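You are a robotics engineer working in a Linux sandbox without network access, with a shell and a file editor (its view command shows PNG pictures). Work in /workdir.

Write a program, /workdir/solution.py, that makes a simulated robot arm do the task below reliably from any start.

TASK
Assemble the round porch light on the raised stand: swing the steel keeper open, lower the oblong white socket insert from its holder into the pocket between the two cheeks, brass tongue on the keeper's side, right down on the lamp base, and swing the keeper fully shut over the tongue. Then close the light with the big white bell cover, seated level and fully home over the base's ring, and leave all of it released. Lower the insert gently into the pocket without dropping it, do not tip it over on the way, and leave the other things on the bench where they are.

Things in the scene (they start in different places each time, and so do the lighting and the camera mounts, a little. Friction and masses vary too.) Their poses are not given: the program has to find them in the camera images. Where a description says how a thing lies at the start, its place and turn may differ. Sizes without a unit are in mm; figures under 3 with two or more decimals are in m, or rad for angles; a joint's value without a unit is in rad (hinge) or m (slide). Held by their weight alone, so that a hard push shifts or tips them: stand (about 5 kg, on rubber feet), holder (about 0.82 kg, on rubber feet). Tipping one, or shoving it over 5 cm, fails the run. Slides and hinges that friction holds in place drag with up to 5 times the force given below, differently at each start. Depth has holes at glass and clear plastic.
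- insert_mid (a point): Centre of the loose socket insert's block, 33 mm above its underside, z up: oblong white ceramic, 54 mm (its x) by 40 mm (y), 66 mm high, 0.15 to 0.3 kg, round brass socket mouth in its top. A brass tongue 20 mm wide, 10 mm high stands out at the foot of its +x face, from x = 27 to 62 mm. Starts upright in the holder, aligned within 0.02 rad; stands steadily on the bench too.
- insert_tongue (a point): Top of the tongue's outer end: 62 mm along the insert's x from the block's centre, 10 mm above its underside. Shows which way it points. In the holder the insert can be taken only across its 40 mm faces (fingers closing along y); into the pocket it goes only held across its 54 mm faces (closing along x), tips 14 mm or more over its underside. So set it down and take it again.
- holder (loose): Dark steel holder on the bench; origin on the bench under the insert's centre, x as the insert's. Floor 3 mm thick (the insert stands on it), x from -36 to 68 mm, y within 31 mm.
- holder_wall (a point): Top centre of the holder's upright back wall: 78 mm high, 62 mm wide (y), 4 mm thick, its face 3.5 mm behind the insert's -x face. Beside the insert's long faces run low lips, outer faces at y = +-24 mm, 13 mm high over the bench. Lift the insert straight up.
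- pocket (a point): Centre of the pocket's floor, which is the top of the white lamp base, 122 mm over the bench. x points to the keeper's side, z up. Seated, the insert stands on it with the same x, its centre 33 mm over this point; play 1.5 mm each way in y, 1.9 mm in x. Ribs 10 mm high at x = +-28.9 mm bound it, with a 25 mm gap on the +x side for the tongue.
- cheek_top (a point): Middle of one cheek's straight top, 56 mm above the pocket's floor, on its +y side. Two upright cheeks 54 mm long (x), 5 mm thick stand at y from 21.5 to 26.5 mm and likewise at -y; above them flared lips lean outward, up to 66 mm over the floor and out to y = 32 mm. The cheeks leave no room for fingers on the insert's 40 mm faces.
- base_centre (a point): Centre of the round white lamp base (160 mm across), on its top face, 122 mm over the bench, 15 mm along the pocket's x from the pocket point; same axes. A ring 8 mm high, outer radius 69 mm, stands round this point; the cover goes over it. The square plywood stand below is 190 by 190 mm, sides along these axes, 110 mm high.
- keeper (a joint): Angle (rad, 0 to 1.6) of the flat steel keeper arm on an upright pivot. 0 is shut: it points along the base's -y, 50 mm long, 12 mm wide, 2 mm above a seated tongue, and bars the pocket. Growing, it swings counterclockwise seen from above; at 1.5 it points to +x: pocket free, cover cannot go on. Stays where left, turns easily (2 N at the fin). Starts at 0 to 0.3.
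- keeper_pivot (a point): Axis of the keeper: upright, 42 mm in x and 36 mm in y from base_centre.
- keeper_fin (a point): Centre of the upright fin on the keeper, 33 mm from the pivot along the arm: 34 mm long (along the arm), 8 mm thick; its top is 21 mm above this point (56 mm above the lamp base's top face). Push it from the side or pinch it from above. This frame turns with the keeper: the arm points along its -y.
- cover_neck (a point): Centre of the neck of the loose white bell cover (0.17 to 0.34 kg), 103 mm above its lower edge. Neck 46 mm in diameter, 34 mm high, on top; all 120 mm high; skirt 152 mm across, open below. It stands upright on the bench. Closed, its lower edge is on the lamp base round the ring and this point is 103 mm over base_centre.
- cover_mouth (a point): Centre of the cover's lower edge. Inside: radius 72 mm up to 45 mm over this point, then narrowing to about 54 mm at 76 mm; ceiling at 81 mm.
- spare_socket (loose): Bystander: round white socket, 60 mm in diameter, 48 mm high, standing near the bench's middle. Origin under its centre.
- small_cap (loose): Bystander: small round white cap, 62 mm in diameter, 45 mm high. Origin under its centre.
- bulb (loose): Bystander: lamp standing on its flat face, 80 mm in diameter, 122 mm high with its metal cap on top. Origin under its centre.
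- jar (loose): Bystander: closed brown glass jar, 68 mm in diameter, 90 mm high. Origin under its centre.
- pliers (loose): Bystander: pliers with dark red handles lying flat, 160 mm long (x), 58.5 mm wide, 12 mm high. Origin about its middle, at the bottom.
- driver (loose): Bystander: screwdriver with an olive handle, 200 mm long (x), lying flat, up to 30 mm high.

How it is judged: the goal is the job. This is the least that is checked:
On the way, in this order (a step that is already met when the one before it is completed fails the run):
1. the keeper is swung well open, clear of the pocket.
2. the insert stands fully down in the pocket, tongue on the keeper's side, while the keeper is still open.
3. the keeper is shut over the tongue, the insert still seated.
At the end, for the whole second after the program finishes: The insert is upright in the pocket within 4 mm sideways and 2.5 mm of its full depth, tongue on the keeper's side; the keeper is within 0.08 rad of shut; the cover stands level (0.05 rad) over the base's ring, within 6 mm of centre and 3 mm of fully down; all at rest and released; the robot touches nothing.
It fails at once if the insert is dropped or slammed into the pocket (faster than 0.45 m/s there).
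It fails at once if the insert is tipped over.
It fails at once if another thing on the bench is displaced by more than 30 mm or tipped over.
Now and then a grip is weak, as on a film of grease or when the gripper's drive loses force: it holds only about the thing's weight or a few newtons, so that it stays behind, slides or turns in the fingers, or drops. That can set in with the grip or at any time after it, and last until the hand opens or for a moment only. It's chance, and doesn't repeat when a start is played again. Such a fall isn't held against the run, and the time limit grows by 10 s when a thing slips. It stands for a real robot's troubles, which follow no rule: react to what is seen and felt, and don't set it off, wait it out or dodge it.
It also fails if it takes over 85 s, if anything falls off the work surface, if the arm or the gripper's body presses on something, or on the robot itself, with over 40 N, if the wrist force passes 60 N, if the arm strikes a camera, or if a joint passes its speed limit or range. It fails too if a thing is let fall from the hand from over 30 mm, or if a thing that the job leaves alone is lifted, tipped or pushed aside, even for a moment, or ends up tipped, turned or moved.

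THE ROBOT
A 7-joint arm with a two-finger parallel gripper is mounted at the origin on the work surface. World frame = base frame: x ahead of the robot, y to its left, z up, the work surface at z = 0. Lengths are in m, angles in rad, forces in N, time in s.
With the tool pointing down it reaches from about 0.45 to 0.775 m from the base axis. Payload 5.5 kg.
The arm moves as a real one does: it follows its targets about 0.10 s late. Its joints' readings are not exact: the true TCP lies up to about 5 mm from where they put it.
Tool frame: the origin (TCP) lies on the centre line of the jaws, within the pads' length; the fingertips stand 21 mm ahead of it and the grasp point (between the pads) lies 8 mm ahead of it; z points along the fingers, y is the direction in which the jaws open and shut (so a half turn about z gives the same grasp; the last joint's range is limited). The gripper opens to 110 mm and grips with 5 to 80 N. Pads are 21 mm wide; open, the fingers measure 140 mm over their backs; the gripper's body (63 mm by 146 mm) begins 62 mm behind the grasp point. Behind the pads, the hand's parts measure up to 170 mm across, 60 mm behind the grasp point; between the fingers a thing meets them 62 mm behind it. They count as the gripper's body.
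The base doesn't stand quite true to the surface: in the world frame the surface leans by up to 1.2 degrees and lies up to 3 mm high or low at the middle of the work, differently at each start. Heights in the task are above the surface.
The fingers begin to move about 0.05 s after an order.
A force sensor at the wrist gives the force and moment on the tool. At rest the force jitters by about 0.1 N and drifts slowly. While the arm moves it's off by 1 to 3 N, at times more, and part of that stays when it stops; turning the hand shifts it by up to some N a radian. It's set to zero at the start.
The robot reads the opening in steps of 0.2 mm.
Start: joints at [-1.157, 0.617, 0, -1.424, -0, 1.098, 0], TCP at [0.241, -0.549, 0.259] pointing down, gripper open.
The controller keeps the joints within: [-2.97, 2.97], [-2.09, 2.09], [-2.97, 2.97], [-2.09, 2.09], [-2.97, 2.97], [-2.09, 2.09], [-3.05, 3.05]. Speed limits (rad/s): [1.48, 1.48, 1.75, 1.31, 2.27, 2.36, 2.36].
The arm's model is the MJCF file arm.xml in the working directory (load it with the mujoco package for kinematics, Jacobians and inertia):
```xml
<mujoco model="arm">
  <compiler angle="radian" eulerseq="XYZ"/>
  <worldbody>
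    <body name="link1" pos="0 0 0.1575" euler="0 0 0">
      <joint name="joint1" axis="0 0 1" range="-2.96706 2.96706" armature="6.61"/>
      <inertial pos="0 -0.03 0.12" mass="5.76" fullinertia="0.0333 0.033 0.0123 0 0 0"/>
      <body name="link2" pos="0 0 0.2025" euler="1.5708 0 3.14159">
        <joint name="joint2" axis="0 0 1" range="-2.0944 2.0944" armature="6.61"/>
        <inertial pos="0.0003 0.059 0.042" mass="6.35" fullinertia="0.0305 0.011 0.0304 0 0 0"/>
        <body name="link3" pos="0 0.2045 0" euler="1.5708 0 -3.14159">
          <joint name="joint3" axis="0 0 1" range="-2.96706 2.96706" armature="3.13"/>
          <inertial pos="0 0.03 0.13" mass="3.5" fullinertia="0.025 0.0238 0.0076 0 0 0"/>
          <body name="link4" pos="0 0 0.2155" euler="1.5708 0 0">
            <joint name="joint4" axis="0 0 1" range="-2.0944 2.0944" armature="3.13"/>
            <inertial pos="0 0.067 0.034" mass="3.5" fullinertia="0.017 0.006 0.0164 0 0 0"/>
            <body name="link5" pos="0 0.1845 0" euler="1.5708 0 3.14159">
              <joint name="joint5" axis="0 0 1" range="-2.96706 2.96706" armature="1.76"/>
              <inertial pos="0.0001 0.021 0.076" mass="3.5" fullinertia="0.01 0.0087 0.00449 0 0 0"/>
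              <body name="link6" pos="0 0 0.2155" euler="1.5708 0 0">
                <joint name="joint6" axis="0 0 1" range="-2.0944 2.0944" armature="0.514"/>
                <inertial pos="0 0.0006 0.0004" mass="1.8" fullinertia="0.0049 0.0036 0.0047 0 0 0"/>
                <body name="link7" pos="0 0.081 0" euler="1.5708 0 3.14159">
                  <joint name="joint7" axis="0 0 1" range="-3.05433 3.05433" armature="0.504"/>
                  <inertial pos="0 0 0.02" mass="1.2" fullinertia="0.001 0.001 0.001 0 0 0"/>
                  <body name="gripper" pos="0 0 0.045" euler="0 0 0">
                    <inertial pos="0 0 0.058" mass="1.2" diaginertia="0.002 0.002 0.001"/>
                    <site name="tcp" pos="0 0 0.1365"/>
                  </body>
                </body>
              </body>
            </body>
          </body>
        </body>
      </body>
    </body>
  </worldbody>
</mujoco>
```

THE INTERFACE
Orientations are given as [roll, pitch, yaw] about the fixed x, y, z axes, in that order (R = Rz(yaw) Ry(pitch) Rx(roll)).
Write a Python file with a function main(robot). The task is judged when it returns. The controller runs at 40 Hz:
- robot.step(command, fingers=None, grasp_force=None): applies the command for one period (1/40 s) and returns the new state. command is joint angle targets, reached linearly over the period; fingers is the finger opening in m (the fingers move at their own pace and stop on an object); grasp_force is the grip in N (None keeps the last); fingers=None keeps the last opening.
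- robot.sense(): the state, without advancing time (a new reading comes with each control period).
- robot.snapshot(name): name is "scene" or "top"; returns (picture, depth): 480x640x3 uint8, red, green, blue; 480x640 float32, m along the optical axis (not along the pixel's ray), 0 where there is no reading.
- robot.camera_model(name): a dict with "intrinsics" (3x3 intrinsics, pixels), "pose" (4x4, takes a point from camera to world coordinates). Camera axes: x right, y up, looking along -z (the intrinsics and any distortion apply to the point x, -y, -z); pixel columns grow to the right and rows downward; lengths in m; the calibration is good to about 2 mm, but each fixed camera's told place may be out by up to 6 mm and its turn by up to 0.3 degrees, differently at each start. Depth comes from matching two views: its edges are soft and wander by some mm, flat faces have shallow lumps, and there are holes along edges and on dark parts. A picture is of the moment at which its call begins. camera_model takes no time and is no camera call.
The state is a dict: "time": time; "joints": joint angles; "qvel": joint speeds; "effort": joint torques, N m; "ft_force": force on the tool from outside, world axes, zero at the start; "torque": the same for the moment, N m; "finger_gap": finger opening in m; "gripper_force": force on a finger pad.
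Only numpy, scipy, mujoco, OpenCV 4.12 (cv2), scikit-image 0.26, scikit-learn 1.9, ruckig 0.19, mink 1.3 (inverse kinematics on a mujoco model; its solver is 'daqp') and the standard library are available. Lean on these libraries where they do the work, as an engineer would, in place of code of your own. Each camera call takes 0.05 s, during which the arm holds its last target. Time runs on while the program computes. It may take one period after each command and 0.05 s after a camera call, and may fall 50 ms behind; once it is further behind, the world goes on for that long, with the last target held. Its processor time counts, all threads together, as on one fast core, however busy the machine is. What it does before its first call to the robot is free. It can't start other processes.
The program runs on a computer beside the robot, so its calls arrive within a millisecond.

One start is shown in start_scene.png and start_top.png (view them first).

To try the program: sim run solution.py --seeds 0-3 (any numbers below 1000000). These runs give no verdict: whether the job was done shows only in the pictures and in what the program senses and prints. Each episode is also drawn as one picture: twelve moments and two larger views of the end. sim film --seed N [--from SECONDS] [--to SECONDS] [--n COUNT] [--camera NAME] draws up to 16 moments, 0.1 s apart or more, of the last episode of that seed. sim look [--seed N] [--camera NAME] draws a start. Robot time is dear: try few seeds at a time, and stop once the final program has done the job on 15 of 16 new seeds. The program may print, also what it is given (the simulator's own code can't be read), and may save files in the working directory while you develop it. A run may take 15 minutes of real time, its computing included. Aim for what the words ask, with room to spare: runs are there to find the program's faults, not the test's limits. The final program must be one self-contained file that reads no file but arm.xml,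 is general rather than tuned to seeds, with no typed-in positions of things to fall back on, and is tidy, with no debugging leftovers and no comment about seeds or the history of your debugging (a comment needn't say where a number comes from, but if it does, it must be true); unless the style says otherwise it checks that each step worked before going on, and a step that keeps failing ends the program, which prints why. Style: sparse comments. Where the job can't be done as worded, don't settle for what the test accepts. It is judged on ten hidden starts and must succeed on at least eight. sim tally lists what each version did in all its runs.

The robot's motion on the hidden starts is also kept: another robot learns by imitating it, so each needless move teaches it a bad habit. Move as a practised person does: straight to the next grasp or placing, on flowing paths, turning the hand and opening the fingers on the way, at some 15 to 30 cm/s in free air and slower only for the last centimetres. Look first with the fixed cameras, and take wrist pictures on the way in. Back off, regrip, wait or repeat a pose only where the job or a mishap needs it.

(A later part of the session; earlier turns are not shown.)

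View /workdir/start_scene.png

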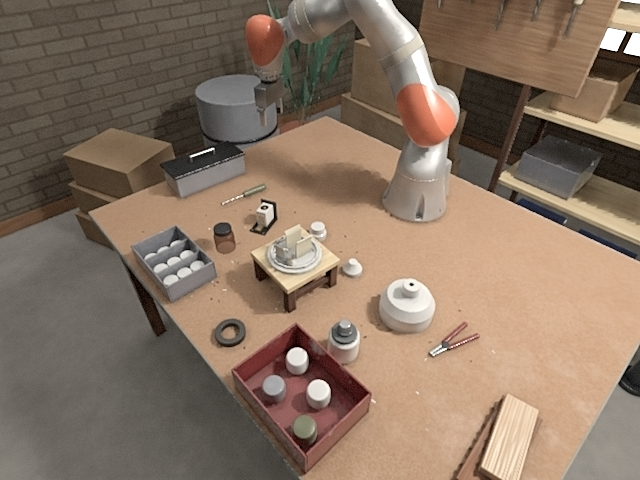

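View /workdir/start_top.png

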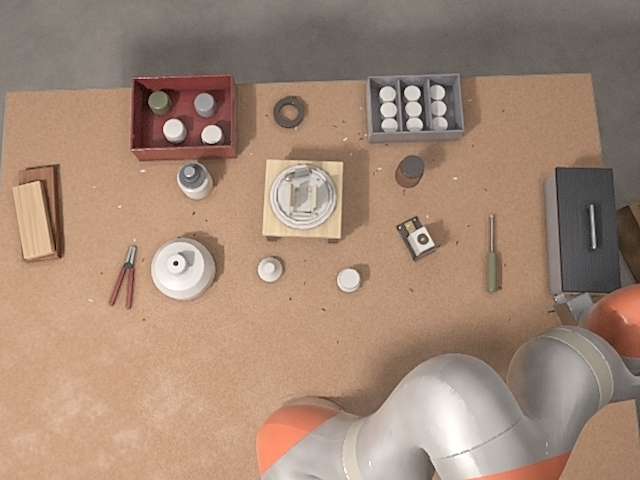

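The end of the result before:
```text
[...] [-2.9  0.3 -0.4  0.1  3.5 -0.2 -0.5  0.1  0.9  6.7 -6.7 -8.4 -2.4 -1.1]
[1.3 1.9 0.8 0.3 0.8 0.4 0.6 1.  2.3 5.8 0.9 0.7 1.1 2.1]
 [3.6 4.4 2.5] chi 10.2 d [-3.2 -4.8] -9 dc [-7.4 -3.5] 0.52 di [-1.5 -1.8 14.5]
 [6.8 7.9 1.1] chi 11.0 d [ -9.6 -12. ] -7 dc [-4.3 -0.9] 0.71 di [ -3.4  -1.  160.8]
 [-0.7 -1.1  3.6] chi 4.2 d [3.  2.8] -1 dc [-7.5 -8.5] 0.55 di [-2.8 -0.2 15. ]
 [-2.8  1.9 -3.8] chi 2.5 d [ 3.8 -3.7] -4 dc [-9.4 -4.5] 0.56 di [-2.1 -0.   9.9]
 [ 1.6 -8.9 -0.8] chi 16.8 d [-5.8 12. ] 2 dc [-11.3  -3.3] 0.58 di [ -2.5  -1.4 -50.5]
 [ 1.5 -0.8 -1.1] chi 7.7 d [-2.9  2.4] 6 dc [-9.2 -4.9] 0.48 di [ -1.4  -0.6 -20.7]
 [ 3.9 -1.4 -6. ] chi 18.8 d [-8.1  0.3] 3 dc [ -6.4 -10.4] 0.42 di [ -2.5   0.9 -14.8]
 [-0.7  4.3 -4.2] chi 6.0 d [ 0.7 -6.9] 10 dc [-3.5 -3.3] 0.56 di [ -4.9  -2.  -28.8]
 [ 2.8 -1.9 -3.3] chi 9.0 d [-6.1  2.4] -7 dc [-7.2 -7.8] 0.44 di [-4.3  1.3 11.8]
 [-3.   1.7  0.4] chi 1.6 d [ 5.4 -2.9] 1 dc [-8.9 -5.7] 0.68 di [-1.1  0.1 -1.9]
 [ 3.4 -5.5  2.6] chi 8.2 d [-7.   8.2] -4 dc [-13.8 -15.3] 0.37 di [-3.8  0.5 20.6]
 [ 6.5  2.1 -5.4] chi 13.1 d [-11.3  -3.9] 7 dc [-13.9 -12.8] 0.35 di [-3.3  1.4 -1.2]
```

```bash
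cd /workdir; cat > p_arm.py <<'E'
# ---------------------------------------------------------------- motion

TIP = 0.021
JOINT_SPEED = 0.75 * np.array([1.48, 1.48, 1.75, 1.31, 2.27, 2.36, 2.36])
JOINT_RANGE = np.array([2.97, 2.09, 2.97, 2.09, 2.97, 2.09, 3.05]) - 0.02
FAST, ACCELERATION = 0.28, 0.8
METRIC = np.array([1, 1, 1, 0.15])


def trajectory(start, legs):
    """Poses, one per period, along legs of (pose, speed, corner radius); starts and ends at rest."""
    corners = [np.array(start) * METRIC] + [np.array(leg[0]) * METRIC for leg in legs]
    path, limit = [corners[0]], [0.0]

    def extend(a, b, c, speed):
        count = 2 + int((np.linalg.norm(b - a) + np.linalg.norm(c - b)) / 0.001)
        t = np.linspace(0, 1, count)[1:, None]
        path.extend((1 - t) ** 2 * a + 2 * t * (1 - t) * b + t ** 2 * c)
        limit.extend([speed] * len(t))

    for k, (_, speed, radius) in enumerate(legs, 1):
        here, corner, onward = path[-1], corners[k], corners[min(k + 1, len(legs))]
        back, ahead = np.linalg.norm(here - corner), np.linalg.norm(onward - corner)
        radius = min(radius, back, ahead * (0.5 if k + 1 < len(legs) and legs[k][2] else 1))
        entry = corner + (here - corner) * radius / max(back, 1e-9)
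        extend(here, (here + entry) / 2, entry, speed)
        if radius > 0:
            extend(entry, corner, corner + (onward - corner) * radius / ahead, speed)
    path, limit = np.array(path), np.array(limit)
    keep = np.r_[True, np.linalg.norm(np.diff(path, axis=0), axis=1) > 1e-7]
    path, limit = path[keep], limit[keep]
    if len(path) < 3:
        return corners[-1][None] / METRIC
    ds = np.linalg.norm(np.diff(path, axis=0), axis=1)
    bend = np.linalg.norm(np.diff(np.diff(path, axis=0) / ds[:, None], axis=0), axis=1) / np.maximum(ds[1:], 5e-4)
    limit[1:-1] = np.minimum(limit[1:-1], np.sqrt(1.5 * ACCELERATION / (bend + 1e-9)))
    limit[-1] = 0
    reach = 2 * ACCELERATION * np.r_[0, np.cumsum(ds)]
    square = np.minimum(np.minimum.accumulate(limit ** 2 - reach) + reach,
                        np.minimum.accumulate((limit ** 2 + reach)[::-1])[::-1] - reach)
    speed = np.sqrt(np.maximum(square, 0))
    times = np.r_[0, np.cumsum(2 * ds / (speed[1:] + speed[:-1]))]
    ticks = np.arange(0, times[-1] + 3 * DT, DT)
    poses = np.column_stack([np.interp(ticks, times, column) for column in path.T]) / METRIC
    return ndimage.uniform_filter1d(poses, 3, axis=0, mode="nearest")


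class Arm:
    """Moves the hand, pointing down. Its pose is that of the fingertips; its yaw is the jaws' direction."""

    def __init__(self, robot, model, bench):
        self.robot, self.bench = robot, bench
        self.state = robot.sense()
        self.q = np.array(self.state["joints"])
        self.plan, self.real = mink.Configuration(model, self.q), mink.Configuration(model, self.q)
        self.reach = mink.FrameTask("tcp", "site", position_cost=1.0, orientation_cost=0.5)
        self.elbow = mink.PostureTask(model, cost=[0, 0, 0.1, 0, 0, 0, 0])
        self.elbow.set_target(np.zeros(7))
        self.target = self.pose()
        self.wrist_zero = self.q[6] - self.q[0] + self.target[3]
        self.zero = np.zeros(6)
        self.recent = [np.zeros(6)]

    def pose(self):
        self.real.update(np.array(self.state["joints"]))
        T = np.linalg.solve(self.bench, self.real.get_transform_frame_to_world("tcp", "site").as_matrix())
        return np.r_[T[:3, 3] + TIP * T[:3, 2], np.arctan2(T[1, 1], T[0, 1])]

    def solve(self, pose):
        c, s = unit(pose[3])
        T = np.array([[-s, c, 0, pose[0]], [c, s, 0, pose[1]], [0, 0, -1, pose[2] + TIP], [0, 0, 0, 1]])
        self.reach.set_target(mink.SE3.from_matrix(self.bench @ T))
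        for _ in range(2):
            velocity = mink.solve_ik(self.plan, [self.reach, self.elbow], 1.0, "daqp", damping=1e-6, limits=[])
            self.plan.integrate_inplace(velocity, 1.0)
        return np.clip(self.plan.q, -JOINT_RANGE, JOINT_RANGE)

    def step(self, pose=None, fingers=None, grip=None):
        """One period towards a pose; returns the share of the way that the joints' speed allowed."""
        share = 1.0
        if pose is not None:
            change = self.solve(pose) - self.q
            share = 1 / max(1.0, np.max(abs(change) / (JOINT_SPEED * DT)))
            self.q = self.q + share * change
            self.target = self.target + share * (pose - self.target)
        self.state = self.robot.step(self.q, fingers=fingers, grasp_force=grip)
        self.recent = self.recent[-7:] + [np.r_[self.state["ft_force"], self.state["torque"]]]
        return share

    def hold(self, seconds, fingers=None, grip=None):
        for _ in range(round(seconds / DT)):
            self.step(None, fingers, grip)

    def follow(self, poses, until=None, fingers=None):
        """Runs along the poses; stops short and returns True once `until` does."""
        index, last = 0.0, len(poses) - 1
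        while True:
            ahead = min(index + 1, last)
            low = int(ahead)
            pose = poses[low] + (ahead - low) * (poses[min(low + 1, last)] - poses[low])
            index += (ahead - index) * self.step(pose, fingers(pose) if callable(fingers) else fingers)
            if until and until():
                return True
            if index >= last:
                return False

    def move(self, legs, until=None, fingers=None):
        return self.follow(trajectory(self.target, legs), until, fingers)

    def tare(self, samples=4):
        self.zero = np.mean(self.recent[-samples:], axis=0)

    @property
    def force(self):
        return (self.recent[-1] - self.zero)[:3] @ self.bench[:3, :3]

    @property
    def torque(self):
        return (self.recent[-1] - self.zero)[3:] @ self.bench[:3, :3]

    @property
    def gap(self):
        return self.state["finger_gap"]


E
cat > p_log.py <<'E'

import pickle, time as _time
class Logged:
    def __init__(s, r): s.r=r; s.log=[]; s.shots=[]; s.arm=None; s.tag=''
    def __getattr__(s, n): return getattr(s.r, n)
    def snapshot(s, n):
        o=s.r.snapshot(n); s.shots.append((n,s.r.sense()['time'],o)); return o
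    def step(s, q, fingers=None, grasp_force=None):
        st=s.r.step(q, fingers=fingers, grasp_force=grasp_force)
        s.log.append((st, np.array(q), fingers, grasp_force, s.tag)); return st
E
cat > e1.py <<'E'
def main(robot):
    robot=Logged(robot);cv2.setNumThreads(1)
    try:
        cams=Cameras(robot);B,top,h,st=cams.survey()
        arm=Arm(robot,mujoco.MjModel.from_xml_path('arm.xml'),B)
        print(arm.target,arm.wrist_zero,st,arm.state['time'])
        th=.15;yaw=arm.target[3]+wrap(st[3]+th-arm.target[3],np.pi)
        xy=st[:2]+turn(PIVOT+turn([0,-FIN_RADIUS],th),st[3])
        robot.tag='go'
        arm.move([([*xy,.25,yaw],FAST,.05),([*xy,.195,yaw],FAST,0),([*xy,FIN_TOP-.02,yaw],.05,0)],fingers=.036)
        robot.tag='wait';arm.hold(.5);robot.snapshot('scene');robot.snapshot('top')
        robot.tag='close';arm.hold(1,0,15)
        p=arm.target.copy();n=np.r_[unit(st[3]+th),0,0]
        for d in (1,2,3,4,3,2,1,0,-1,-2,-3):
            robot.tag=f'd{d}';arm.step(p+n*d*.001);arm.hold(.4)
        robot.tag='open';arm.hold(.4,.03)
        q=np.array([.45,.12,.25,yaw])
        m=cv2.dilate((h>.012).astype('u1'),disc(.08))==0;m&=abs(np.linalg.norm(GRID,axis=2)-.5)<.03
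        c=GRID[m];q[:2]=c[np.linalg.norm(c-st[:2],axis=1).argmin()];print(q)
        robot.tag='go2';arm.move([(p+[0,0,.1,0],FAST,.05),(q,FAST,.05),(q-[0,0,.23,0],FAST,0)],fingers=.02)
        arm.hold(.3);arm.tare();robot.tag='down'
        arm.move([(q-[0,0,.26,0],.015,0)],until=lambda:arm.force[2]>3)
        robot.tag='stop';arm.hold(.5);p=arm.target.copy()
        for d in (.5,1,1.5,2):
            robot.tag=f'u{d}';arm.step(p+[0,0,d*.001,0]);arm.hold(.3)
    finally:
        pickle.dump((robot.log,robot.shots,B),open('e1.pkl','wb'))
E
cat p_head.py p_vis.py p_arm.py p_log.py e1.py > x.py; sim run x.py --seeds 0
cat > pl.py <<'E'
exec(open('p_head.py').read()+open('p_arm.py').read())
import pickle,sys
np.set_printoptions(precision=2,suppress=True,linewidth=200)
log,shots,B=pickle.load(open(sys.argv[1],'rb'))[:3]
class Rb:
    def sense(s): return log[0][0]
a=Arm(Rb(),mujoco.MjModel.from_xml_path('arm.xml'),B)
t0,t1,k=float(sys.argv[2]),float(sys.argv[3]),int(sys.argv[4])
for st,q,f,g,tag in log[::k]:
    if not t0<=st['time']<=t1: continue
    a.state=st;p=a.pose();a.state={'joints':q};c=a.pose()
    F=lambda v,f:' '.join(f%x for x in v)
    print('%6.2f %-6s'%(st['time'],tag),F(c[:3]*1e3,'%6.1f'),'%5.2f'%c[3],'|e',F((p-c)[:3]*1e3,'%5.1f'),'|F',F(st['ft_force'],'%5.1f'),'|T',F(st['torque'],'%5.2f'),'|g %.1f %.0f'%(st['finger_gap']*1e3,st['gripper_force']))
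E
python pl.py e1.pkl 0 100 3
```

```text
seed 0: stopped at 14.60 s: the force at the wrist passed 60 N (14.6 s, 0.24 s of it while the program computed)
  peaks (forces smoothed over 0.04 s; joint_speed as a share of its limit): {'wrist_N': 60.03, 'joint_speed': 0.72}
  printed:
    [ 0.23729539 -0.55031945  0.24274333  0.41351639] 1.570515886662434 [ 0.61875281 -0.0730802   0.          5.98959516] 0.3417
    [ 0.47        0.028       0.25       -0.14359015]
seed 0 drawn, picture: /workdir/pics/film_13_0.png
1 run
  0.37 go      237.6 -550.0  242.7  0.41 |e  -0.3  -0.3  -0.0 |F  -0.3   0.2  -0.5 |T -0.00  0.01  0.00 |g 110.4 0
  0.44 go      240.1 -547.3  242.8  0.41 |e  -2.3  -2.5   0.0 |F  -0.7  -1.4   0.2 |T -0.08  0.03  0.00 |g 101.4 0
  0.52 go      245.6 -541.2  242.9  0.40 |e  -5.8  -6.2  -0.1 |F  -1.1  -1.6  -0.4 |T -0.12  0.08 -0.00 |g 75.0 0
  0.59 go      254.1 -531.9  243.0  0.39 |e  -9.3 -10.1  -0.2 |F  -2.0  -1.1  -0.5 |T -0.11  0.08 -0.00 |g 47.1 0
  0.67 go      265.7 -519.3  243.2  0.38 |e -12.9 -14.1  -0.3 |F  -1.5  -1.0   0.3 |T -0.11  0.08 -0.00 |g 38.3 0
  0.74 go      279.5 -504.3  243.5  0.36 |e -15.7 -17.2  -0.3 |F  -2.1  -1.5  -0.2 |T -0.09  0.07  0.00 |g 36.4 0
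  0.82 go      293.5 -488.9  243.7  0.34 |e -16.5 -18.3  -0.3 |F  -1.3  -0.5   0.3 |T -0.04  0.01 -0.01 |g 36.2 0
  0.89 go      307.6 -473.5  243.9  0.32 |e -16.6 -18.4  -0.3 |F  -0.3  -0.6  -0.7 |T -0.02  0.00 -0.00 |g 35.9 0
  0.97 go      321.6 -458.2  244.2  0.30 |e -16.6 -18.5  -0.3 |F  -0.8  -0.7  -0.5 |T -0.02 -0.01 -0.00 |g 35.9 0
  1.04 go      335.7 -442.8  244.4  0.29 |e -16.6 -18.5  -0.3 |F   0.2   0.4   0.5 |T -0.02 -0.00 -0.00 |g 35.9 0
  1.12 go      349.7 -427.5  244.7  0.27 |e -16.6 -18.5  -0.3 |F  -0.5   0.5   0.0 |T -0.03 -0.00 -0.00 |g 35.9 0
  1.19 go      363.8 -412.1  244.9  0.25 |e -16.6 -18.5  -0.3 |F   0.2  -0.2  -0.1 |T -0.02 -0.01 -0.00 |g 35.9 0
  1.27 go      377.9 -396.8  245.1  0.23 |e -16.6 -18.5  -0.3 |F  -0.1   0.2  -0.2 |T -0.03 -0.00 -0.00 |g 35.9 0
  1.34 go      391.9 -381.4  245.4  0.21 |e -16.6 -18.5  -0.2 |F  -0.1   0.2  -0.9 |T -0.04 -0.01 -0.00 |g 35.9 0
  1.42 go      406.0 -366.0  245.6  0.19 |e -16.6 -18.5  -0.3 |F  -0.2  -0.0  -0.7 |T -0.03 -0.01 -0.00 |g 35.9 0
  1.49 go      420.0 -350.7  245.8  0.18 |e -16.7 -18.5  -0.3 |F   0.5   0.3   0.0 |T -0.02 -0.01 -0.00 |g 35.9 0
  1.57 go      434.1 -335.3  246.1  0.16 |e -16.7 -18.5  -0.3 |F  -0.2  -0.1  -0.0 |T -0.02 -0.01 -0.00 |g 35.9 0
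  1.64 go      448.1 -320.0  246.3  0.14 |e -16.7 -18.5  -0.3 |F   0.7  -0.1   1.1 |T -0.03 -0.02  0.00 |g 35.9 0
  1.72 go      462.2 -304.6  246.6  0.12 |e -16.7 -18.5  -0.3 |F   0.7   0.8  -0.1 |T -0.03 -0.02  0.00 |g 35.9 0
  1.79 go      476.2 -289.3  246.8  0.10 |e -16.7 -18.5  -0.3 |F  -0.4   0.3  -0.5 |T -0.03 -0.02 -0.00 |g 35.9 0
  1.87 go      490.3 -273.9  247.0  0.08 |e -16.7 -18.5  -0.3 |F   0.7  -0.3   0.0 |T -0.02 -0.02 -0.00 |g 35.9 0
  1.94 go      504.4 -258.6  247.3  0.07 |e -16.7 -18.5  -0.3 |F   1.2  -0.2  -0.3 |T -0.04 -0.02 -0.01 |g 35.9 0
  2.02 go      518.4 -243.2  247.5  0.05 |e -16.7 -18.5  -0.3 |F   0.4  -0.3   0.2 |T -0.03 -0.02 -0.00 |g 35.9 0
  2.09 go      532.5 -227.8  247.8  0.03 |e -16.7 -18.6  -0.3 |F   0.5  -0.2  -0.2 |T -0.03 -0.02 -0.00 |g 35.9 0
  2.17 go      546.5 -212.5  248.0  0.01 |e -16.7 -18.5  -0.3 |F  -0.0  -0.2  -0.5 |T -0.03 -0.02  0.00 |g 35.9 0
  2.24 go      560.6 -197.1  248.2 -0.01 |e -16.7 -18.6  -0.3 |F   0.7  -0.7   0.3 |T -0.03 -0.02  0.00 |g 35.9 0
  2.32 go      574.6 -181.8  248.5 -0.03 |e -16.7 -18.6  -0.2 |F   0.2   0.6   0.9 |T -0.03 -0.02 -0.00 |g 35.9 0
  2.39 go      588.7 -166.4  248.7 -0.04 |e -16.7 -18.6  -0.2 |F   0.3  -0.7  -0.5 |T -0.04 -0.02  0.00 |g 35.9 0
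  2.47 go      602.8 -151.1  248.9 -0.06 |e -16.7 -18.6  -0.2 |F   0.5   0.1   0.1 |T -0.03 -0.02 -0.00 |g 35.9 0
  2.54 go      616.8 -135.7  249.2 -0.08 |e -16.7 -18.6  -0.2 |F  -0.6  -0.4   0.0 |T -0.03 -0.02 -0.00 |g 35.9 0
  2.62 go      630.9 -120.3  249.4 -0.10 |e -16.6 -18.6  -0.2 |F   0.5  -0.4  -0.2 |T -0.03 -0.02 -0.00 |g 35.9 0
  2.69 go      644.2 -105.7  247.0 -0.12 |e -16.0 -17.8   2.2 |F   0.5  -0.0   0.7 |T -0.03 -0.03  0.00 |g 35.9 0
  2.77 go      654.2  -94.8  239.7 -0.13 |e -12.7 -14.2   7.3 |F   2.5   2.0   1.1 |T  0.05 -0.10 -0.00 |g 35.9 0
  2.84 go      660.8  -87.7  227.6 -0.14 |e  -8.7  -9.7  13.0 |F   2.1   1.1   2.1 |T  0.06 -0.12 -0.00 |g 35.9 0
  2.92 go      663.9  -84.2  213.0 -0.14 |e  -4.6  -5.2  16.5 |F   2.7   1.4   1.2 |T  0.07 -0.12 -0.01 |g 35.9 0
  2.99 go      664.6  -83.5  201.8 -0.14 |e  -1.6  -1.7  14.2 |F   1.6   0.3  -0.9 |T  0.04 -0.09 -0.00 |g 35.9 0
  3.07 go      664.7  -83.4  194.9 -0.14 |e  -0.4  -0.3   9.4 |F   1.0   0.4  -1.6 |T -0.01 -0.05 -0.01 |g 35.9 0
  3.14 go      664.7  -83.4  191.0 -0.14 |e  -0.2   0.0   5.7 |F   0.7  -0.3  -1.3 |T -0.04 -0.03  0.00 |g 35.9 0
  3.22 go      664.7  -83.4  187.2 -0.14 |e  -0.1   0.0   4.6 |F   0.7  -0.6   0.1 |T -0.03 -0.03  0.00 |g 35.9 0
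  3.29 go      664.7  -83.4  183.5 -0.14 |e  -0.0  -0.0   4.5 |F   0.6  -0.3  -0.2 |T -0.04 -0.03  0.00 |g 35.9 0
  3.37 go      664.7  -83.4  179.7 -0.14 |e  -0.0  -0.0   4.5 |F   0.5  -0.8   0.1 |T -0.05 -0.03  0.00 |g 35.9 0
  3.44 go      664.7  -83.4  176.0 -0.14 |e  -0.0  -0.0   4.5 |F   0.6  -0.3   0.2 |T -0.04 -0.02  0.00 |g 35.9 0
  3.52 go      664.7  -83.4  172.2 -0.14 |e   0.0  -0.0   4.5 |F   0.7  -0.1  -0.3 |T -0.03 -0.02 -0.01 |g 35.9 0
  3.59 go      664.7  -83.4  168.5 -0.14 |e   0.0  -0.0   4.5 |F   0.5  -0.0  -0.1 |T -0.04 -0.03 -0.01 |g 35.9 0
  3.67 go      664.7  -83.4  164.7 -0.14 |e   0.0   0.0   4.5 |F   0.6  -0.3  -0.1 |T -0.03 -0.03  0.00 |g 35.9 0
  3.74 go      664.7  -83.4  161.0 -0.14 |e   0.0   0.0   4.5 |F   0.4  -0.5  -0.0 |T -0.04 -0.03 -0.00 |g 35.9 0
  3.82 go      664.7  -83.4  158.4 -0.14 |e  -0.0   0.0   3.4 |F   1.2  -0.2  -0.3 |T -0.05 -0.04 -0.00 |g 35.9 0
  3.89 go      664.7  -83.4  158.0 -0.14 |e  -0.1   0.0   1.1 |F   0.7  -0.2  -1.1 |T -0.03 -0.03 -0.00 |g 35.9 0
  3.97 wait    664.7  -83.4  158.0 -0.14 |e  -0.1   0.0   0.2 |F   0.5  -0.3  -0.4 |T -0.04 -0.03  0.00 |g 35.9 0
  4.04 wait    664.7  -83.4  158.0 -0.14 |e  -0.0   0.0   0.0 |F   0.7  -0.1   0.0 |T -0.04 -0.02  0.00 |g 35.9 0
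  4.12 wait    664.7  -83.4  158.0 -0.14 |e  -0.0  -0.0   0.0 |F   0.6  -0.3   0.0 |T -0.03 -0.03  0.00 |g 35.9 0
  4.19 wait    664.7  -83.4  158.0 -0.14 |e  -0.0   0.0  -0.0 |F   0.4  -0.3   0.0 |T -0.03 -0.03 -0.00 |g 35.9 0
  4.27 wait    664.7  -83.4  158.0 -0.14 |e   0.0   0.0   0.0 |F   0.6  -0.1   0.0 |T -0.03 -0.02 -0.00 |g 35.9 0
  4.34 wait    664.7  -83.4  158.0 -0.14 |e   0.0  -0.0   0.0 |F   0.6  -0.2   0.1 |T -0.03 -0.02  0.00 |g 35.9 0
  4.52 close   664.7  -83.4  158.0 -0.14 |e   0.0  -0.0   0.0 |F   0.5  -0.2  -0.1 |T -0.04 -0.03  0.00 |g 35.9 0
  4.59 close   664.7  -83.4  158.0 -0.14 |e   0.0  -0.0  -0.0 |F   0.7  -0.1  -0.0 |T -0.03 -0.03 -0.01 |g 26.9 0
  4.67 close   664.7  -83.4  158.0 -0.14 |e  -0.3   0.0  -0.1 |F  -7.3  -0.3   3.0 |T  0.01  1.24  0.32 |g 10.2 15
  4.74 close   664.7  -83.4  158.0 -0.14 |e  -0.4   0.0  -0.1 |F  -5.4   0.0   2.6 |T  0.02  1.10  0.31 |g 10.2 15
  4.82 close   664.7  -83.4  158.0 -0.14 |e  -0.4   0.0  -0.1 |F  -5.3   0.1   2.5 |T  0.03  1.10  0.31 |g 10.2 15
  4.89 close   664.7  -83.4  158.0 -0.14 |e  -0.4   0.0  -0.1 |F  -5.2   0.1   2.4 |T  0.02  1.10  0.31 |g 10.2 15
  4.97 close   664.7  -83.4  158.0 -0.14 |e  -0.4   0.0  -0.0 |F  -5.2   0.1   2.7 |T  0.03  1.10  0.30 |g 10.2 15
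  5.04 close   664.7  -83.4  158.0 -0.14 |e  -0.4   0.0  -0.1 |F  -5.5  -0.3   2.6 |T  0.02  1.11  0.32 |g 10.2 15
  5.12 close   664.7  -83.4  158.0 -0.14 |e  -0.4   0.0  -0.1 |F  -5.4   0.0   2.7 |T  0.02  1.11  0.31 |g 10.2 15
  5.19 close   664.7  -83.4  158.0 -0.14 |e  -0.4   0.0  -0.1 |F  -5.3   0.0   2.6 |T  0.03  1.11  0.32 |g 10.2 15
  5.27 close   664.7  -83.4  158.0 -0.14 |e  -0.4   0.0  -0.1 |F  -5.2  -0.0   2.7 |T  0.03  1.11  0.31 |g 10.2 15
  5.34 close   664.7  -83.4  158.0 -0.14 |e  -0.4   0.0  -0.1 |F  -5.3  -0.1   2.7 |T  0.02  1.11  0.31 |g 10.2 15
  5.42 close   664.7  -83.4  158.0 -0.14 |e  -0.4   0.0  -0.1 |F  -5.3   0.1   2.5 |T  0.03  1.11  0.31 |g 10.2 15
  5.49 close   664.7  -83.4  158.0 -0.14 |e  -0.4   0.0  -0.1 |F  -5.2  -0.0   2.8 |T  0.03  1.11  0.31 |g 10.2 15
  5.57 d1      665.6  -83.6  158.0 -0.14 |e  -1.2   0.1  -0.1 |F -11.0   0.5   4.4 |T  0.18  2.19  0.33 |g 10.2 15
  5.64 d1      665.6  -83.6  158.0 -0.14 |e  -1.0   0.1  -0.1 |F -14.7   1.1   6.8 |T  0.26  2.90  0.34 |g 10.2 15
  5.72 d1      665.6  -83.6  158.0 -0.14 |e  -1.0   0.1  -0.1 |F -15.0   1.3   6.8 |T  0.26  2.96  0.34 |g 10.2 15
  5.79 d1      665.6  -83.6  158.0 -0.14 |e  -1.0   0.1  -0.1 |F -15.0   0.8   7.2 |T  0.26  2.97  0.35 |g 10.2 15
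  5.87 d1      665.6  -83.6  158.0 -0.14 |e  -1.0   0.1  -0.2 |F -15.1   1.1   7.1 |T  0.27  2.97  0.35 |g 10.2 15
  5.94 d2      666.6  -83.7  158.0 -0.14 |e  -2.0   0.2  -0.2 |F -15.4   1.1   6.7 |T  0.27  2.99  0.35 |g 10.2 15
  6.02 d2      666.6  -83.7  158.0 -0.14 |e  -1.5   0.2  -0.2 |F -17.1   1.7   7.7 |T  0.35  3.37  0.41 |g 10.5 16
  6.09 d2      666.6  -83.7  158.0 -0.14 |e  -1.3   0.2  -0.2 |F -18.0   1.5   8.3 |T  0.37  3.57  0.45 |g 10.7 16
  6.17 d2      666.6  -83.7  158.0 -0.14 |e  -1.2   0.2  -0.2 |F -18.6   1.7   8.5 |T  0.37  3.60  0.46 |g 10.7 16
  6.24 d2      666.6  -83.7  158.0 -0.14 |e  -1.2   0.2  -0.2 |F -18.5   2.0   8.2 |T  0.37  3.61  0.45 |g 10.7 16
  6.32 d2      666.6  -83.7  158.0 -0.14 |e  -1.2   0.2  -0.2 |F -18.3   1.6   8.2 |T  0.38  3.60  0.45 |g 10.7 16
  6.39 d3      667.6  -83.9  158.0 -0.14 |e  -2.1   0.3  -0.2 |F -19.1   1.4   8.1 |T  0.37  3.67  0.45 |g 10.9 16
  6.47 d3      667.6  -83.9  158.0 -0.14 |e  -1.5   0.2  -0.2 |F -18.9   1.2   8.4 |T  0.34  3.68  0.46 |g 11.2 16
  6.54 d3      667.6  -83.9  158.0 -0.14 |e  -1.3   0.1  -0.2 |F -19.2   1.3   8.6 |T  0.32  3.72  0.47 |g 11.4 16
  6.62 d3      667.6  -83.9  158.0 -0.14 |e  -1.3   0.1  -0.2 |F -19.0   1.6   8.5 |T  0.36  3.72  0.48 |g 11.4 16
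  6.69 d3      667.6  -83.9  158.0 -0.14 |e  -1.2   0.1  -0.2 |F -19.1   1.3   8.5 |T  0.35  3.72  0.47 |g 11.4 16
  6.77 d3      667.6  -83.9  158.0 -0.14 |e  -1.3   0.1  -0.2 |F -19.0   1.2   8.4 |T  0.36  3.73  0.48 |g 11.4 16
  6.84 d4      668.6  -84.0  158.0 -0.14 |e  -1.9   0.2  -0.2 |F -19.2   1.2   8.1 |T  0.35  3.79  0.47 |g 11.7 16
  6.92 d4      668.6  -84.0  158.0 -0.14 |e  -1.4   0.1  -0.2 |F -19.5   1.0   8.6 |T  0.31  3.79  0.49 |g 12.1 16
  6.99 d4      668.6  -84.0  158.0 -0.14 |e  -1.3   0.1  -0.2 |F -18.9   1.0   8.7 |T  0.30  3.79  0.49 |g 12.1 16
  7.07 d4      668.6  -84.0  158.0 -0.14 |e  -1.3   0.1  -0.2 |F -19.4   1.2   8.5 |T  0.33  3.82  0.49 |g 12.1 16
  7.14 d4      668.6  -84.0  158.0 -0.14 |e  -1.3   0.1  -0.2 |F -19.4   1.1   8.6 |T  0.35  3.83  0.48 |g 12.1 16
  7.22 d3      667.6  -83.9  158.0 -0.14 |e  -0.3  -0.0  -0.2 |F -19.3   1.1   8.5 |T  0.33  3.80  0.49 |g 12.1 16
  7.29 d3      667.6  -83.9  158.0 -0.14 |e  -0.5   0.0  -0.2 |F -12.1   0.8   5.3 |T  0.18  2.36  0.48 |g 12.1 17
  7.37 d3      667.6  -83.9  158.0 -0.14 |e  -0.6   0.1  -0.1 |F -10.1   0.4   4.0 |T  0.14  2.02  0.46 |g 12.1 16
  7.44 d3      667.6  -83.9  158.0 -0.14 |e  -0.7   0.1  -0.1 |F -10.0   0.2   4.1 |T  0.13  1.98  0.46 |g 12.1 16
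  7.52 d3      667.6  -83.9  158.0 -0.14 |e  -0.7   0.1  -0.1 |F  -9.8   0.1   4.2 |T  0.14  1.98  0.46 |g 12.1 16
  7.59 d3      667.6  -83.9  158.0 -0.14 |e  -0.7   0.1  -0.1 |F  -9.8   0.2   4.2 |T  0.13  1.98  0.46 |g 12.1 16
  7.67 d2      666.6  -83.7  158.0 -0.14 |e   0.2  -0.1  -0.1 |F  -8.5  -0.1   3.9 |T  0.06  1.82  0.44 |g 12.1 16
  7.74 d2      666.6  -83.7  158.0 -0.14 |e  -0.3  -0.0  -0.1 |F  -6.9  -0.6   3.0 |T -0.05  1.39  0.36 |g 11.7 15
  7.82 d2      666.6  -83.7  158.0 -0.14 |e  -0.4  -0.0  -0.1 |F  -6.0  -0.4   2.4 |T -0.06  1.27  0.35 |g 11.7 15
  7.89 d2      666.6  -83.7  158.0 -0.14 |e  -0.4  -0.0  -0.1 |F  -5.8  -0.7   2.4 |T -0.07  1.24  0.34 |g 11.7 15
  7.97 d2      666.6  -83.7  158.0 -0.14 |e  -0.4  -0.0  -0.1 |F  -5.9  -0.7   2.4 |T -0.07  1.25  0.34 |g 11.7 15
  8.04 d2      666.6  -83.7  158.0 -0.14 |e  -0.4  -0.0  -0.1 |F  -6.0  -0.5   2.5 |T -0.07  1.25  0.33 |g 11.7 15
  8.12 d1      665.6  -83.6  158.0 -0.14 |e   0.3  -0.1  -0.1 |F  -4.5  -1.3   2.3 |T -0.21  0.94  0.29 |g 11.4 14
  8.19 d1      665.6  -83.6  158.0 -0.14 |e  -0.1  -0.1  -0.0 |F  -2.8  -1.6   1.3 |T -0.27  0.66  0.25 |g 11.2 14
  8.27 d1      665.6  -83.6  158.0 -0.14 |e  -0.2  -0.1  -0.0 |F  -2.6  -1.6   1.0 |T -0.28  0.60  0.24 |g 11.2 14
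  8.34 d1      665.6  -83.6  158.0 -0.14 |e  -0.2  -0.1  -0.0 |F  -2.6  -1.6   1.2 |T -0.28  0.60  0.23 |g 11.2 14
  8.42 d1      665.6  -83.6  158.0 -0.14 |e  -0.2  -0.1  -0.0 |F  -2.4  -1.7   1.0 |T -0.28  0.59  0.23 |g 11.2 14
  8.49 d0      664.7  -83.4  158.0 -0.14 |e   0.8  -0.3  -0.0 |F  -2.0  -1.9   1.0 |T -0.28  0.57  0.23 |g 11.2 14
  8.57 d0      664.7  -83.4  158.0 -0.14 |e   0.3  -0.2  -0.0 |F  -0.3  -2.5   0.2 |T -0.38  0.19  0.17 |g 10.9 13
  8.64 d0      664.7  -83.4  158.0 -0.14 |e  -0.0  -0.2  -0.0 |F  -0.9  -2.3   0.1 |T -0.38  0.24  0.18 |g 10.7 13
  8.72 d0      664.7  -83.4  158.0 -0.14 |e  -0.1  -0.2  -0.0 |F  -0.4  -2.3   0.1 |T -0.38  0.19  0.17 |g 10.7 13
  8.79 d0      664.7  -83.4  158.0 -0.14 |e  -0.1  -0.2  -0.0 |F  -0.3  -2.3   0.0 |T -0.38  0.17  0.17 |g 10.7 13
  8.87 d0      664.7  -83.4  158.0 -0.14 |e  -0.1  -0.2  -0.0 |F  -0.4  -2.2  -0.0 |T -0.37  0.18  0.16 |g 10.7 13
  8.94 d-1     663.7  -83.3  158.0 -0.14 |e   0.8  -0.3  -0.0 |F   0.0  -2.2   0.3 |T -0.35  0.17  0.17 |g 10.5 13
  9.02 d-1     663.7  -83.3  158.0 -0.14 |e   0.2  -0.2  -0.0 |F  -0.1  -1.9   0.2 |T -0.27  0.13  0.17 |g 10.0 13
  9.09 d-1     663.7  -83.3  158.0 -0.14 |e  -0.0  -0.1  -0.0 |F  -0.9  -1.3   0.2 |T -0.23  0.22  0.17 |g 10.0 13
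  9.17 d-1     663.7  -83.3  158.0 -0.14 |e  -0.1  -0.1  -0.0 |F  -0.5  -1.7   0.2 |T -0.26  0.18  0.16 |g 10.0 13
  9.24 d-1     663.7  -83.3  158.0 -0.14 |e  -0.1  -0.1  -0.0 |F  -0.6  -1.7   0.1 |T -0.26  0.18  0.17 |g 10.0 13
  9.32 d-1     663.7  -83.3  158.0 -0.14 |e  -0.1  -0.1  -0.0 |F  -0.5  -1.7   0.0 |T -0.26  0.18  0.16 |g 10.0 13
  9.39 d-2     662.7  -83.1  158.0 -0.14 |e   0.6  -0.2  -0.0 |F  -0.5  -0.7   0.3 |T -0.12  0.13  0.17 |g 9.8 14
  9.47 d-2     662.7  -83.1  158.0 -0.14 |e   0.1  -0.1  -0.0 |F  -0.3  -1.1  -0.0 |T -0.15  0.12  0.16 |g 9.3 14
  9.54 d-2     662.7  -83.1  158.0 -0.14 |e  -0.0  -0.0  -0.0 |F  -0.5  -0.5  -0.4 |T -0.06  0.16  0.16 |g 9.3 14
  9.62 d-2     662.7  -83.1  158.0 -0.14 |e  -0.1  -0.0  -0.0 |F  -0.1  -0.9  -0.1 |T -0.12  0.12  0.16 |g 9.3 14
  9.69 d-2     662.7  -83.1  158.0 -0.14 |e  -0.1  -0.0  -0.0 |F   0.0  -0.7  -0.0 |T -0.12  0.11  0.16 |g 9.3 14
  9.77 d-3     661.7  -83.0  158.0 -0.14 |e   0.9  -0.2  -0.0 |F  -0.1  -0.9   0.2 |T -0.13  0.10  0.16 |g 9.3 14
  9.84 d-3     661.7  -83.0  158.0 -0.14 |e   0.4  -0.1  -0.0 |F   0.4  -0.5   0.1 |T -0.07 -0.02  0.13 |g 8.8 14
  9.92 d-3     661.7  -83.0  158.0 -0.14 |e   0.1  -0.0  -0.0 |F   0.5  -0.8  -0.4 |T -0.12 -0.01  0.14 |g 8.6 14
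  9.99 d-3     661.7  -83.0  158.0 -0.14 |e   0.0  -0.0  -0.0 |F   0.8  -0.8  -0.4 |T -0.13 -0.06  0.13 |g 8.6 14
 10.07 d-3     661.7  -83.0  158.0 -0.14 |e  -0.0  -0.0  -0.0 |F   0.1  -0.6  -0.2 |T -0.05  0.06  0.15 |g 8.6 14
 10.14 d-3     661.7  -83.0  158.0 -0.14 |e  -0.0  -0.0  -0.0 |F   0.2  -0.6  -0.0 |T -0.07  0.01  0.14 |g 8.6 14
 10.22 open    661.7  -83.0  158.0 -0.14 |e  -0.0  -0.0  -0.0 |F   0.4  -0.7  -0.1 |T -0.08  0.01  0.14 |g 8.6 14
 10.29 open    661.7  -83.0  158.0 -0.14 |e  -0.0  -0.0  -0.0 |F   0.7  -0.6   0.1 |T -0.04 -0.04  0.00 |g 22.6 0
 10.37 open    661.7  -83.0  158.0 -0.14 |e   0.0  -0.0   0.0 |F   0.5  -0.4   0.2 |T -0.04 -0.03 -0.00 |g 28.6 0
 10.44 open    661.7  -83.0  158.0 -0.14 |e  -0.0   0.0  -0.0 |F   0.7  -0.3   0.3 |T -0.04 -0.03  0.00 |g 29.8 0
 10.52 open    661.7  -83.0  158.0 -0.14 |e   0.0   0.0   0.0 |F   0.7  -0.3   0.1 |T -0.04 -0.03 -0.00 |g 30.0 0
 10.59 go2     661.7  -83.0  158.5 -0.14 |e  -0.0   0.0  -0.5 |F   0.9  -0.3   0.2 |T -0.04 -0.03 -0.00 |g 30.0 0
 10.67 go2     661.8  -83.0  162.2 -0.14 |e  -0.2   0.0  -3.6 |F   1.0  -0.5  -0.7 |T -0.05 -0.04 -0.00 |g 24.3 0
 10.74 go2     662.1  -83.1  170.4 -0.14 |e  -0.4   0.0  -8.5 |F   0.8  -0.7  -1.6 |T -0.03 -0.03 -0.00 |g 20.9 0
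 10.82 go2     662.4  -83.1  183.2 -0.14 |e  -0.6   0.1 -13.9 |F   0.3  -0.9  -2.0 |T -0.03 -0.03 -0.00 |g 20.2 0
 10.89 go2     662.9  -83.2  200.4 -0.14 |e  -0.7   0.1 -19.2 |F   1.0  -0.7  -1.9 |T -0.04 -0.03  0.01 |g 20.0 0
 10.97 go2     662.6  -82.7  220.6 -0.14 |e   0.2  -0.4 -23.2 |F   1.2  -0.2  -1.7 |T -0.05 -0.05  0.00 |g 20.0 0
 11.04 go2     658.2  -80.0  237.3 -0.14 |e   4.2  -2.6 -20.8 |F   2.5  -1.6   1.2 |T -0.09 -0.12  0.00 |g 20.0 0
 11.12 go2     649.6  -74.9  248.4 -0.14 |e   9.0  -5.4 -15.0 |F   1.8  -2.0   1.8 |T -0.10 -0.13 -0.00 |g 20.0 0
 11.19 go2     636.4  -67.3  254.7 -0.14 |e  14.5  -8.4  -9.1 |F   2.0  -1.0   1.7 |T -0.11 -0.15 -0.00 |g 20.0 0
 11.27 go2     619.0  -57.3  256.1 -0.14 |e  19.6 -11.2  -3.2 |F   2.2  -1.4   2.5 |T -0.10 -0.14 -0.01 |g 20.0 0
 11.34 go2     600.7  -46.9  255.4 -0.14 |e  21.6 -12.2   0.1 |F   1.2  -0.5   0.8 |T -0.05 -0.06 -0.00 |g 20.0 0
 11.42 go2     582.5  -36.4  254.6 -0.14 |e  22.0 -12.3   0.9 |F   0.8  -1.5  -0.8 |T -0.04 -0.04  0.00 |g 20.0 0
 11.49 go2     564.3  -26.0  253.9 -0.14 |e  22.0 -12.3   1.0 |F   0.5   0.0  -1.2 |T -0.04 -0.03 -0.00 |g 20.0 0
 11.57 go2     546.1  -15.6  253.1 -0.14 |e  22.0 -12.3   1.0 |F   0.4  -0.2  -0.0 |T -0.03 -0.03 -0.01 |g 20.0 0
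 11.64 go2     527.9   -5.1  252.4 -0.14 |e  22.0 -12.3   1.0 |F   0.7  -1.0   1.3 |T -0.03 -0.03  0.01 |g 20.0 0
 11.72 go2     509.7    5.3  251.4 -0.14 |e  21.9 -12.3   1.3 |F   0.5  -1.0   0.4 |T -0.04 -0.03 -0.00 |g 20.0 0
 11.79 go2     493.0   14.8  247.0 -0.14 |e  20.5 -11.5   4.4 |F  -0.1  -0.4   1.1 |T -0.01  0.01  0.01 |g 20.0 0
 11.87 go2     481.1   21.7  237.8 -0.14 |e  16.0  -8.8   9.5 |F  -1.9   0.3   2.0 |T  0.03  0.08 -0.00 |g 20.0 0
 11.94 go2     473.5   26.0  223.8 -0.14 |e  10.9  -5.9  15.2 |F  -0.5   0.6   2.0 |T  0.03  0.09  0.00 |g 20.0 0
 12.02 go2     470.2   27.9  204.5 -0.14 |e   5.8  -2.9  21.4 |F  -1.1   0.1   1.7 |T  0.02  0.09  0.01 |g 20.0 0
 12.09 go2     470.0   28.0  183.5 -0.14 |e   1.9  -0.7  24.3 |F  -0.0   0.6   0.9 |T  0.02  0.06  0.00 |g 20.0 0
 12.17 go2     470.0   28.0  162.5 -0.14 |e   0.6  -0.1  25.0 |F   0.2  -0.3  -0.4 |T -0.02 -0.00  0.00 |g 20.0 0
 12.24 go2     470.0   28.0  141.5 -0.14 |e   0.3   0.0  25.1 |F   0.7   0.2  -0.2 |T -0.03 -0.02 -0.00 |g 20.0 0
 12.32 go2     470.0   28.0  120.5 -0.14 |e   0.3   0.0  25.1 |F   0.9  -0.1  -0.2 |T -0.03 -0.03  0.00 |g 20.0 0
 12.39 go2     470.0   28.0   99.5 -0.14 |e   0.3   0.0  25.1 |F   0.2   0.3  -0.5 |T -0.03 -0.03  0.00 |g 20.0 0
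 12.47 go2     470.0   28.0   78.5 -0.14 |e   0.2   0.0  25.1 |F   0.1   0.8   0.5 |T -0.03 -0.03  0.00 |g 20.0 0
 12.54 go2     470.0   28.0   58.3 -0.14 |e   0.3   0.0  24.3 |F   0.7   0.4   0.1 |T -0.04 -0.03  0.00 |g 20.0 0
 12.62 go2     470.0   28.0   42.0 -0.14 |e   0.1   0.0  20.6 |F   0.3   0.1  -0.7 |T -0.03 -0.03  0.00 |g 20.0 0
 12.69 go2     470.0   28.0   30.3 -0.14 |e  -0.0   0.0  15.5 |F   0.3  -0.5  -1.7 |T -0.03 -0.03  0.00 |g 20.0 0
 12.77 go2     470.0   28.0   23.0 -0.14 |e  -0.1   0.1  10.3 |F -16.4   7.3  24.8 |T  0.49  1.34 -0.17 |g 20.0 0
 12.84 go2     470.0   28.0   20.3 -0.14 |e  -0.5   0.1   4.8 |F  -5.7   1.7   0.7 |T  0.13  0.52 -0.04 |g 20.0 0
 12.92 go2     470.0   28.0   20.0 -0.14 |e  -0.7   0.1   1.2 |F  -8.4   2.1   2.5 |T  0.16  0.77 -0.09 |g 20.0 0
 12.99 go2     470.0   28.0   20.0 -0.14 |e  -0.8   0.1   0.1 |F  -9.7   2.4   4.7 |T  0.16  0.87 -0.11 |g 20.0 0
 13.07 go2     470.0   28.0   20.0 -0.14 |e  -0.8   0.2  -0.1 |F -10.0   2.7   5.0 |T  0.16  0.92 -0.13 |g 20.0 0
 13.14 go2     470.0   28.0   20.0 -0.14 |e  -0.7   0.2  -0.1 |F -10.2   2.6   4.9 |T  0.16  0.94 -0.13 |g 20.0 0
 13.22 go2     470.0   28.0   20.0 -0.14 |e  -0.7   0.2  -0.1 |F -10.4   2.6   5.0 |T  0.16  0.94 -0.14 |g 20.0 0
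 13.29 down    470.0   28.0   19.6 -0.14 |e  -0.7   0.2   0.2 |F -10.8   2.8   5.6 |T  0.16  0.95 -0.14 |g 20.0 0
 13.37 down    470.0   28.0   19.0 -0.14 |e  -0.7   0.2   0.5 |F -10.7   3.0   5.3 |T  0.19  0.95 -0.12 |g 20.0 0
 13.44 down    470.0   28.0   18.0 -0.14 |e  -0.7   0.2   1.0 |F -11.0   3.3   5.3 |T  0.21  0.94 -0.12 |g 20.0 0
 13.52 down    470.0   28.0   16.9 -0.14 |e  -0.7   0.2   1.2 |F -10.7   3.5   5.3 |T  0.22  0.94 -0.11 |g 20.0 0
 13.59 down    470.0   28.0   15.7 -0.14 |e  -0.7   0.2   1.2 |F -10.6   3.1   5.0 |T  0.21  0.93 -0.12 |g 20.0 0
 13.67 down    470.0   28.0   14.6 -0.14 |e  -0.7   0.2   1.2 |F -10.4   3.1   4.7 |T  0.21  0.93 -0.11 |g 20.0 0
 13.74 down    470.0   28.0   13.5 -0.14 |e  -0.7   0.2   1.2 |F -10.5   3.1   5.1 |T  0.20  0.90 -0.11 |g 20.0 0
 13.82 down    470.0   28.0   12.4 -0.14 |e  -0.7   0.2   1.2 |F -10.5   2.9   5.0 |T  0.19  0.89 -0.11 |g 20.0 0
 13.89 down    470.0   28.0   11.2 -0.14 |e  -0.7   0.2   1.2 |F -10.6   3.3   5.0 |T  0.20  0.89 -0.11 |g 20.0 0
 13.97 down    470.0   28.0   10.1 -0.14 |e  -0.7   0.2   1.2 |F -11.0   3.0   5.3 |T  0.18  0.88 -0.12 |g 20.0 0
 14.04 down    470.0   28.0    9.0 -0.14 |e  -0.7   0.2   1.2 |F -10.7   3.4   5.2 |T  0.18  0.85 -0.12 |g 20.0 0
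 14.12 down    470.0   28.0    7.9 -0.14 |e  -0.7   0.2   1.2 |F -10.4   2.9   5.2 |T  0.17  0.84 -0.12 |g 20.0 0
 14.19 down    470.0   28.0    6.7 -0.14 |e  -0.7   0.2   1.2 |F -10.5   2.9   4.9 |T  0.17  0.83 -0.12 |g 20.0 0
 14.27 down    470.0   28.0    5.6 -0.14 |e  -0.7   0.2   1.2 |F -10.8   2.7   5.0 |T  0.17  0.83 -0.12 |g 20.0 0
 14.34 down    470.0   28.0    4.5 -0.14 |e  -0.7   0.2   1.2 |F -10.7   3.0   5.0 |T  0.16  0.80 -0.12 |g 20.0 0
 14.42 down    470.0   28.0    3.4 -0.14 |e  -0.7   0.2   1.2 |F -10.4   3.2   5.1 |T  0.15  0.78 -0.11 |g 20.0 0
 14.49 down    470.0   28.0    2.2 -0.14 |e  -0.7   0.2   1.2 |F -10.3   3.1   4.9 |T  0.16  0.78 -0.12 |g 20.0 0
 14.57 down    470.0   28.0    1.1 -0.14 |e  -0.7   0.2   1.3 |F -21.6   1.7  56.1 |T  0.04  2.69 -0.18 |g 20.0 28
```

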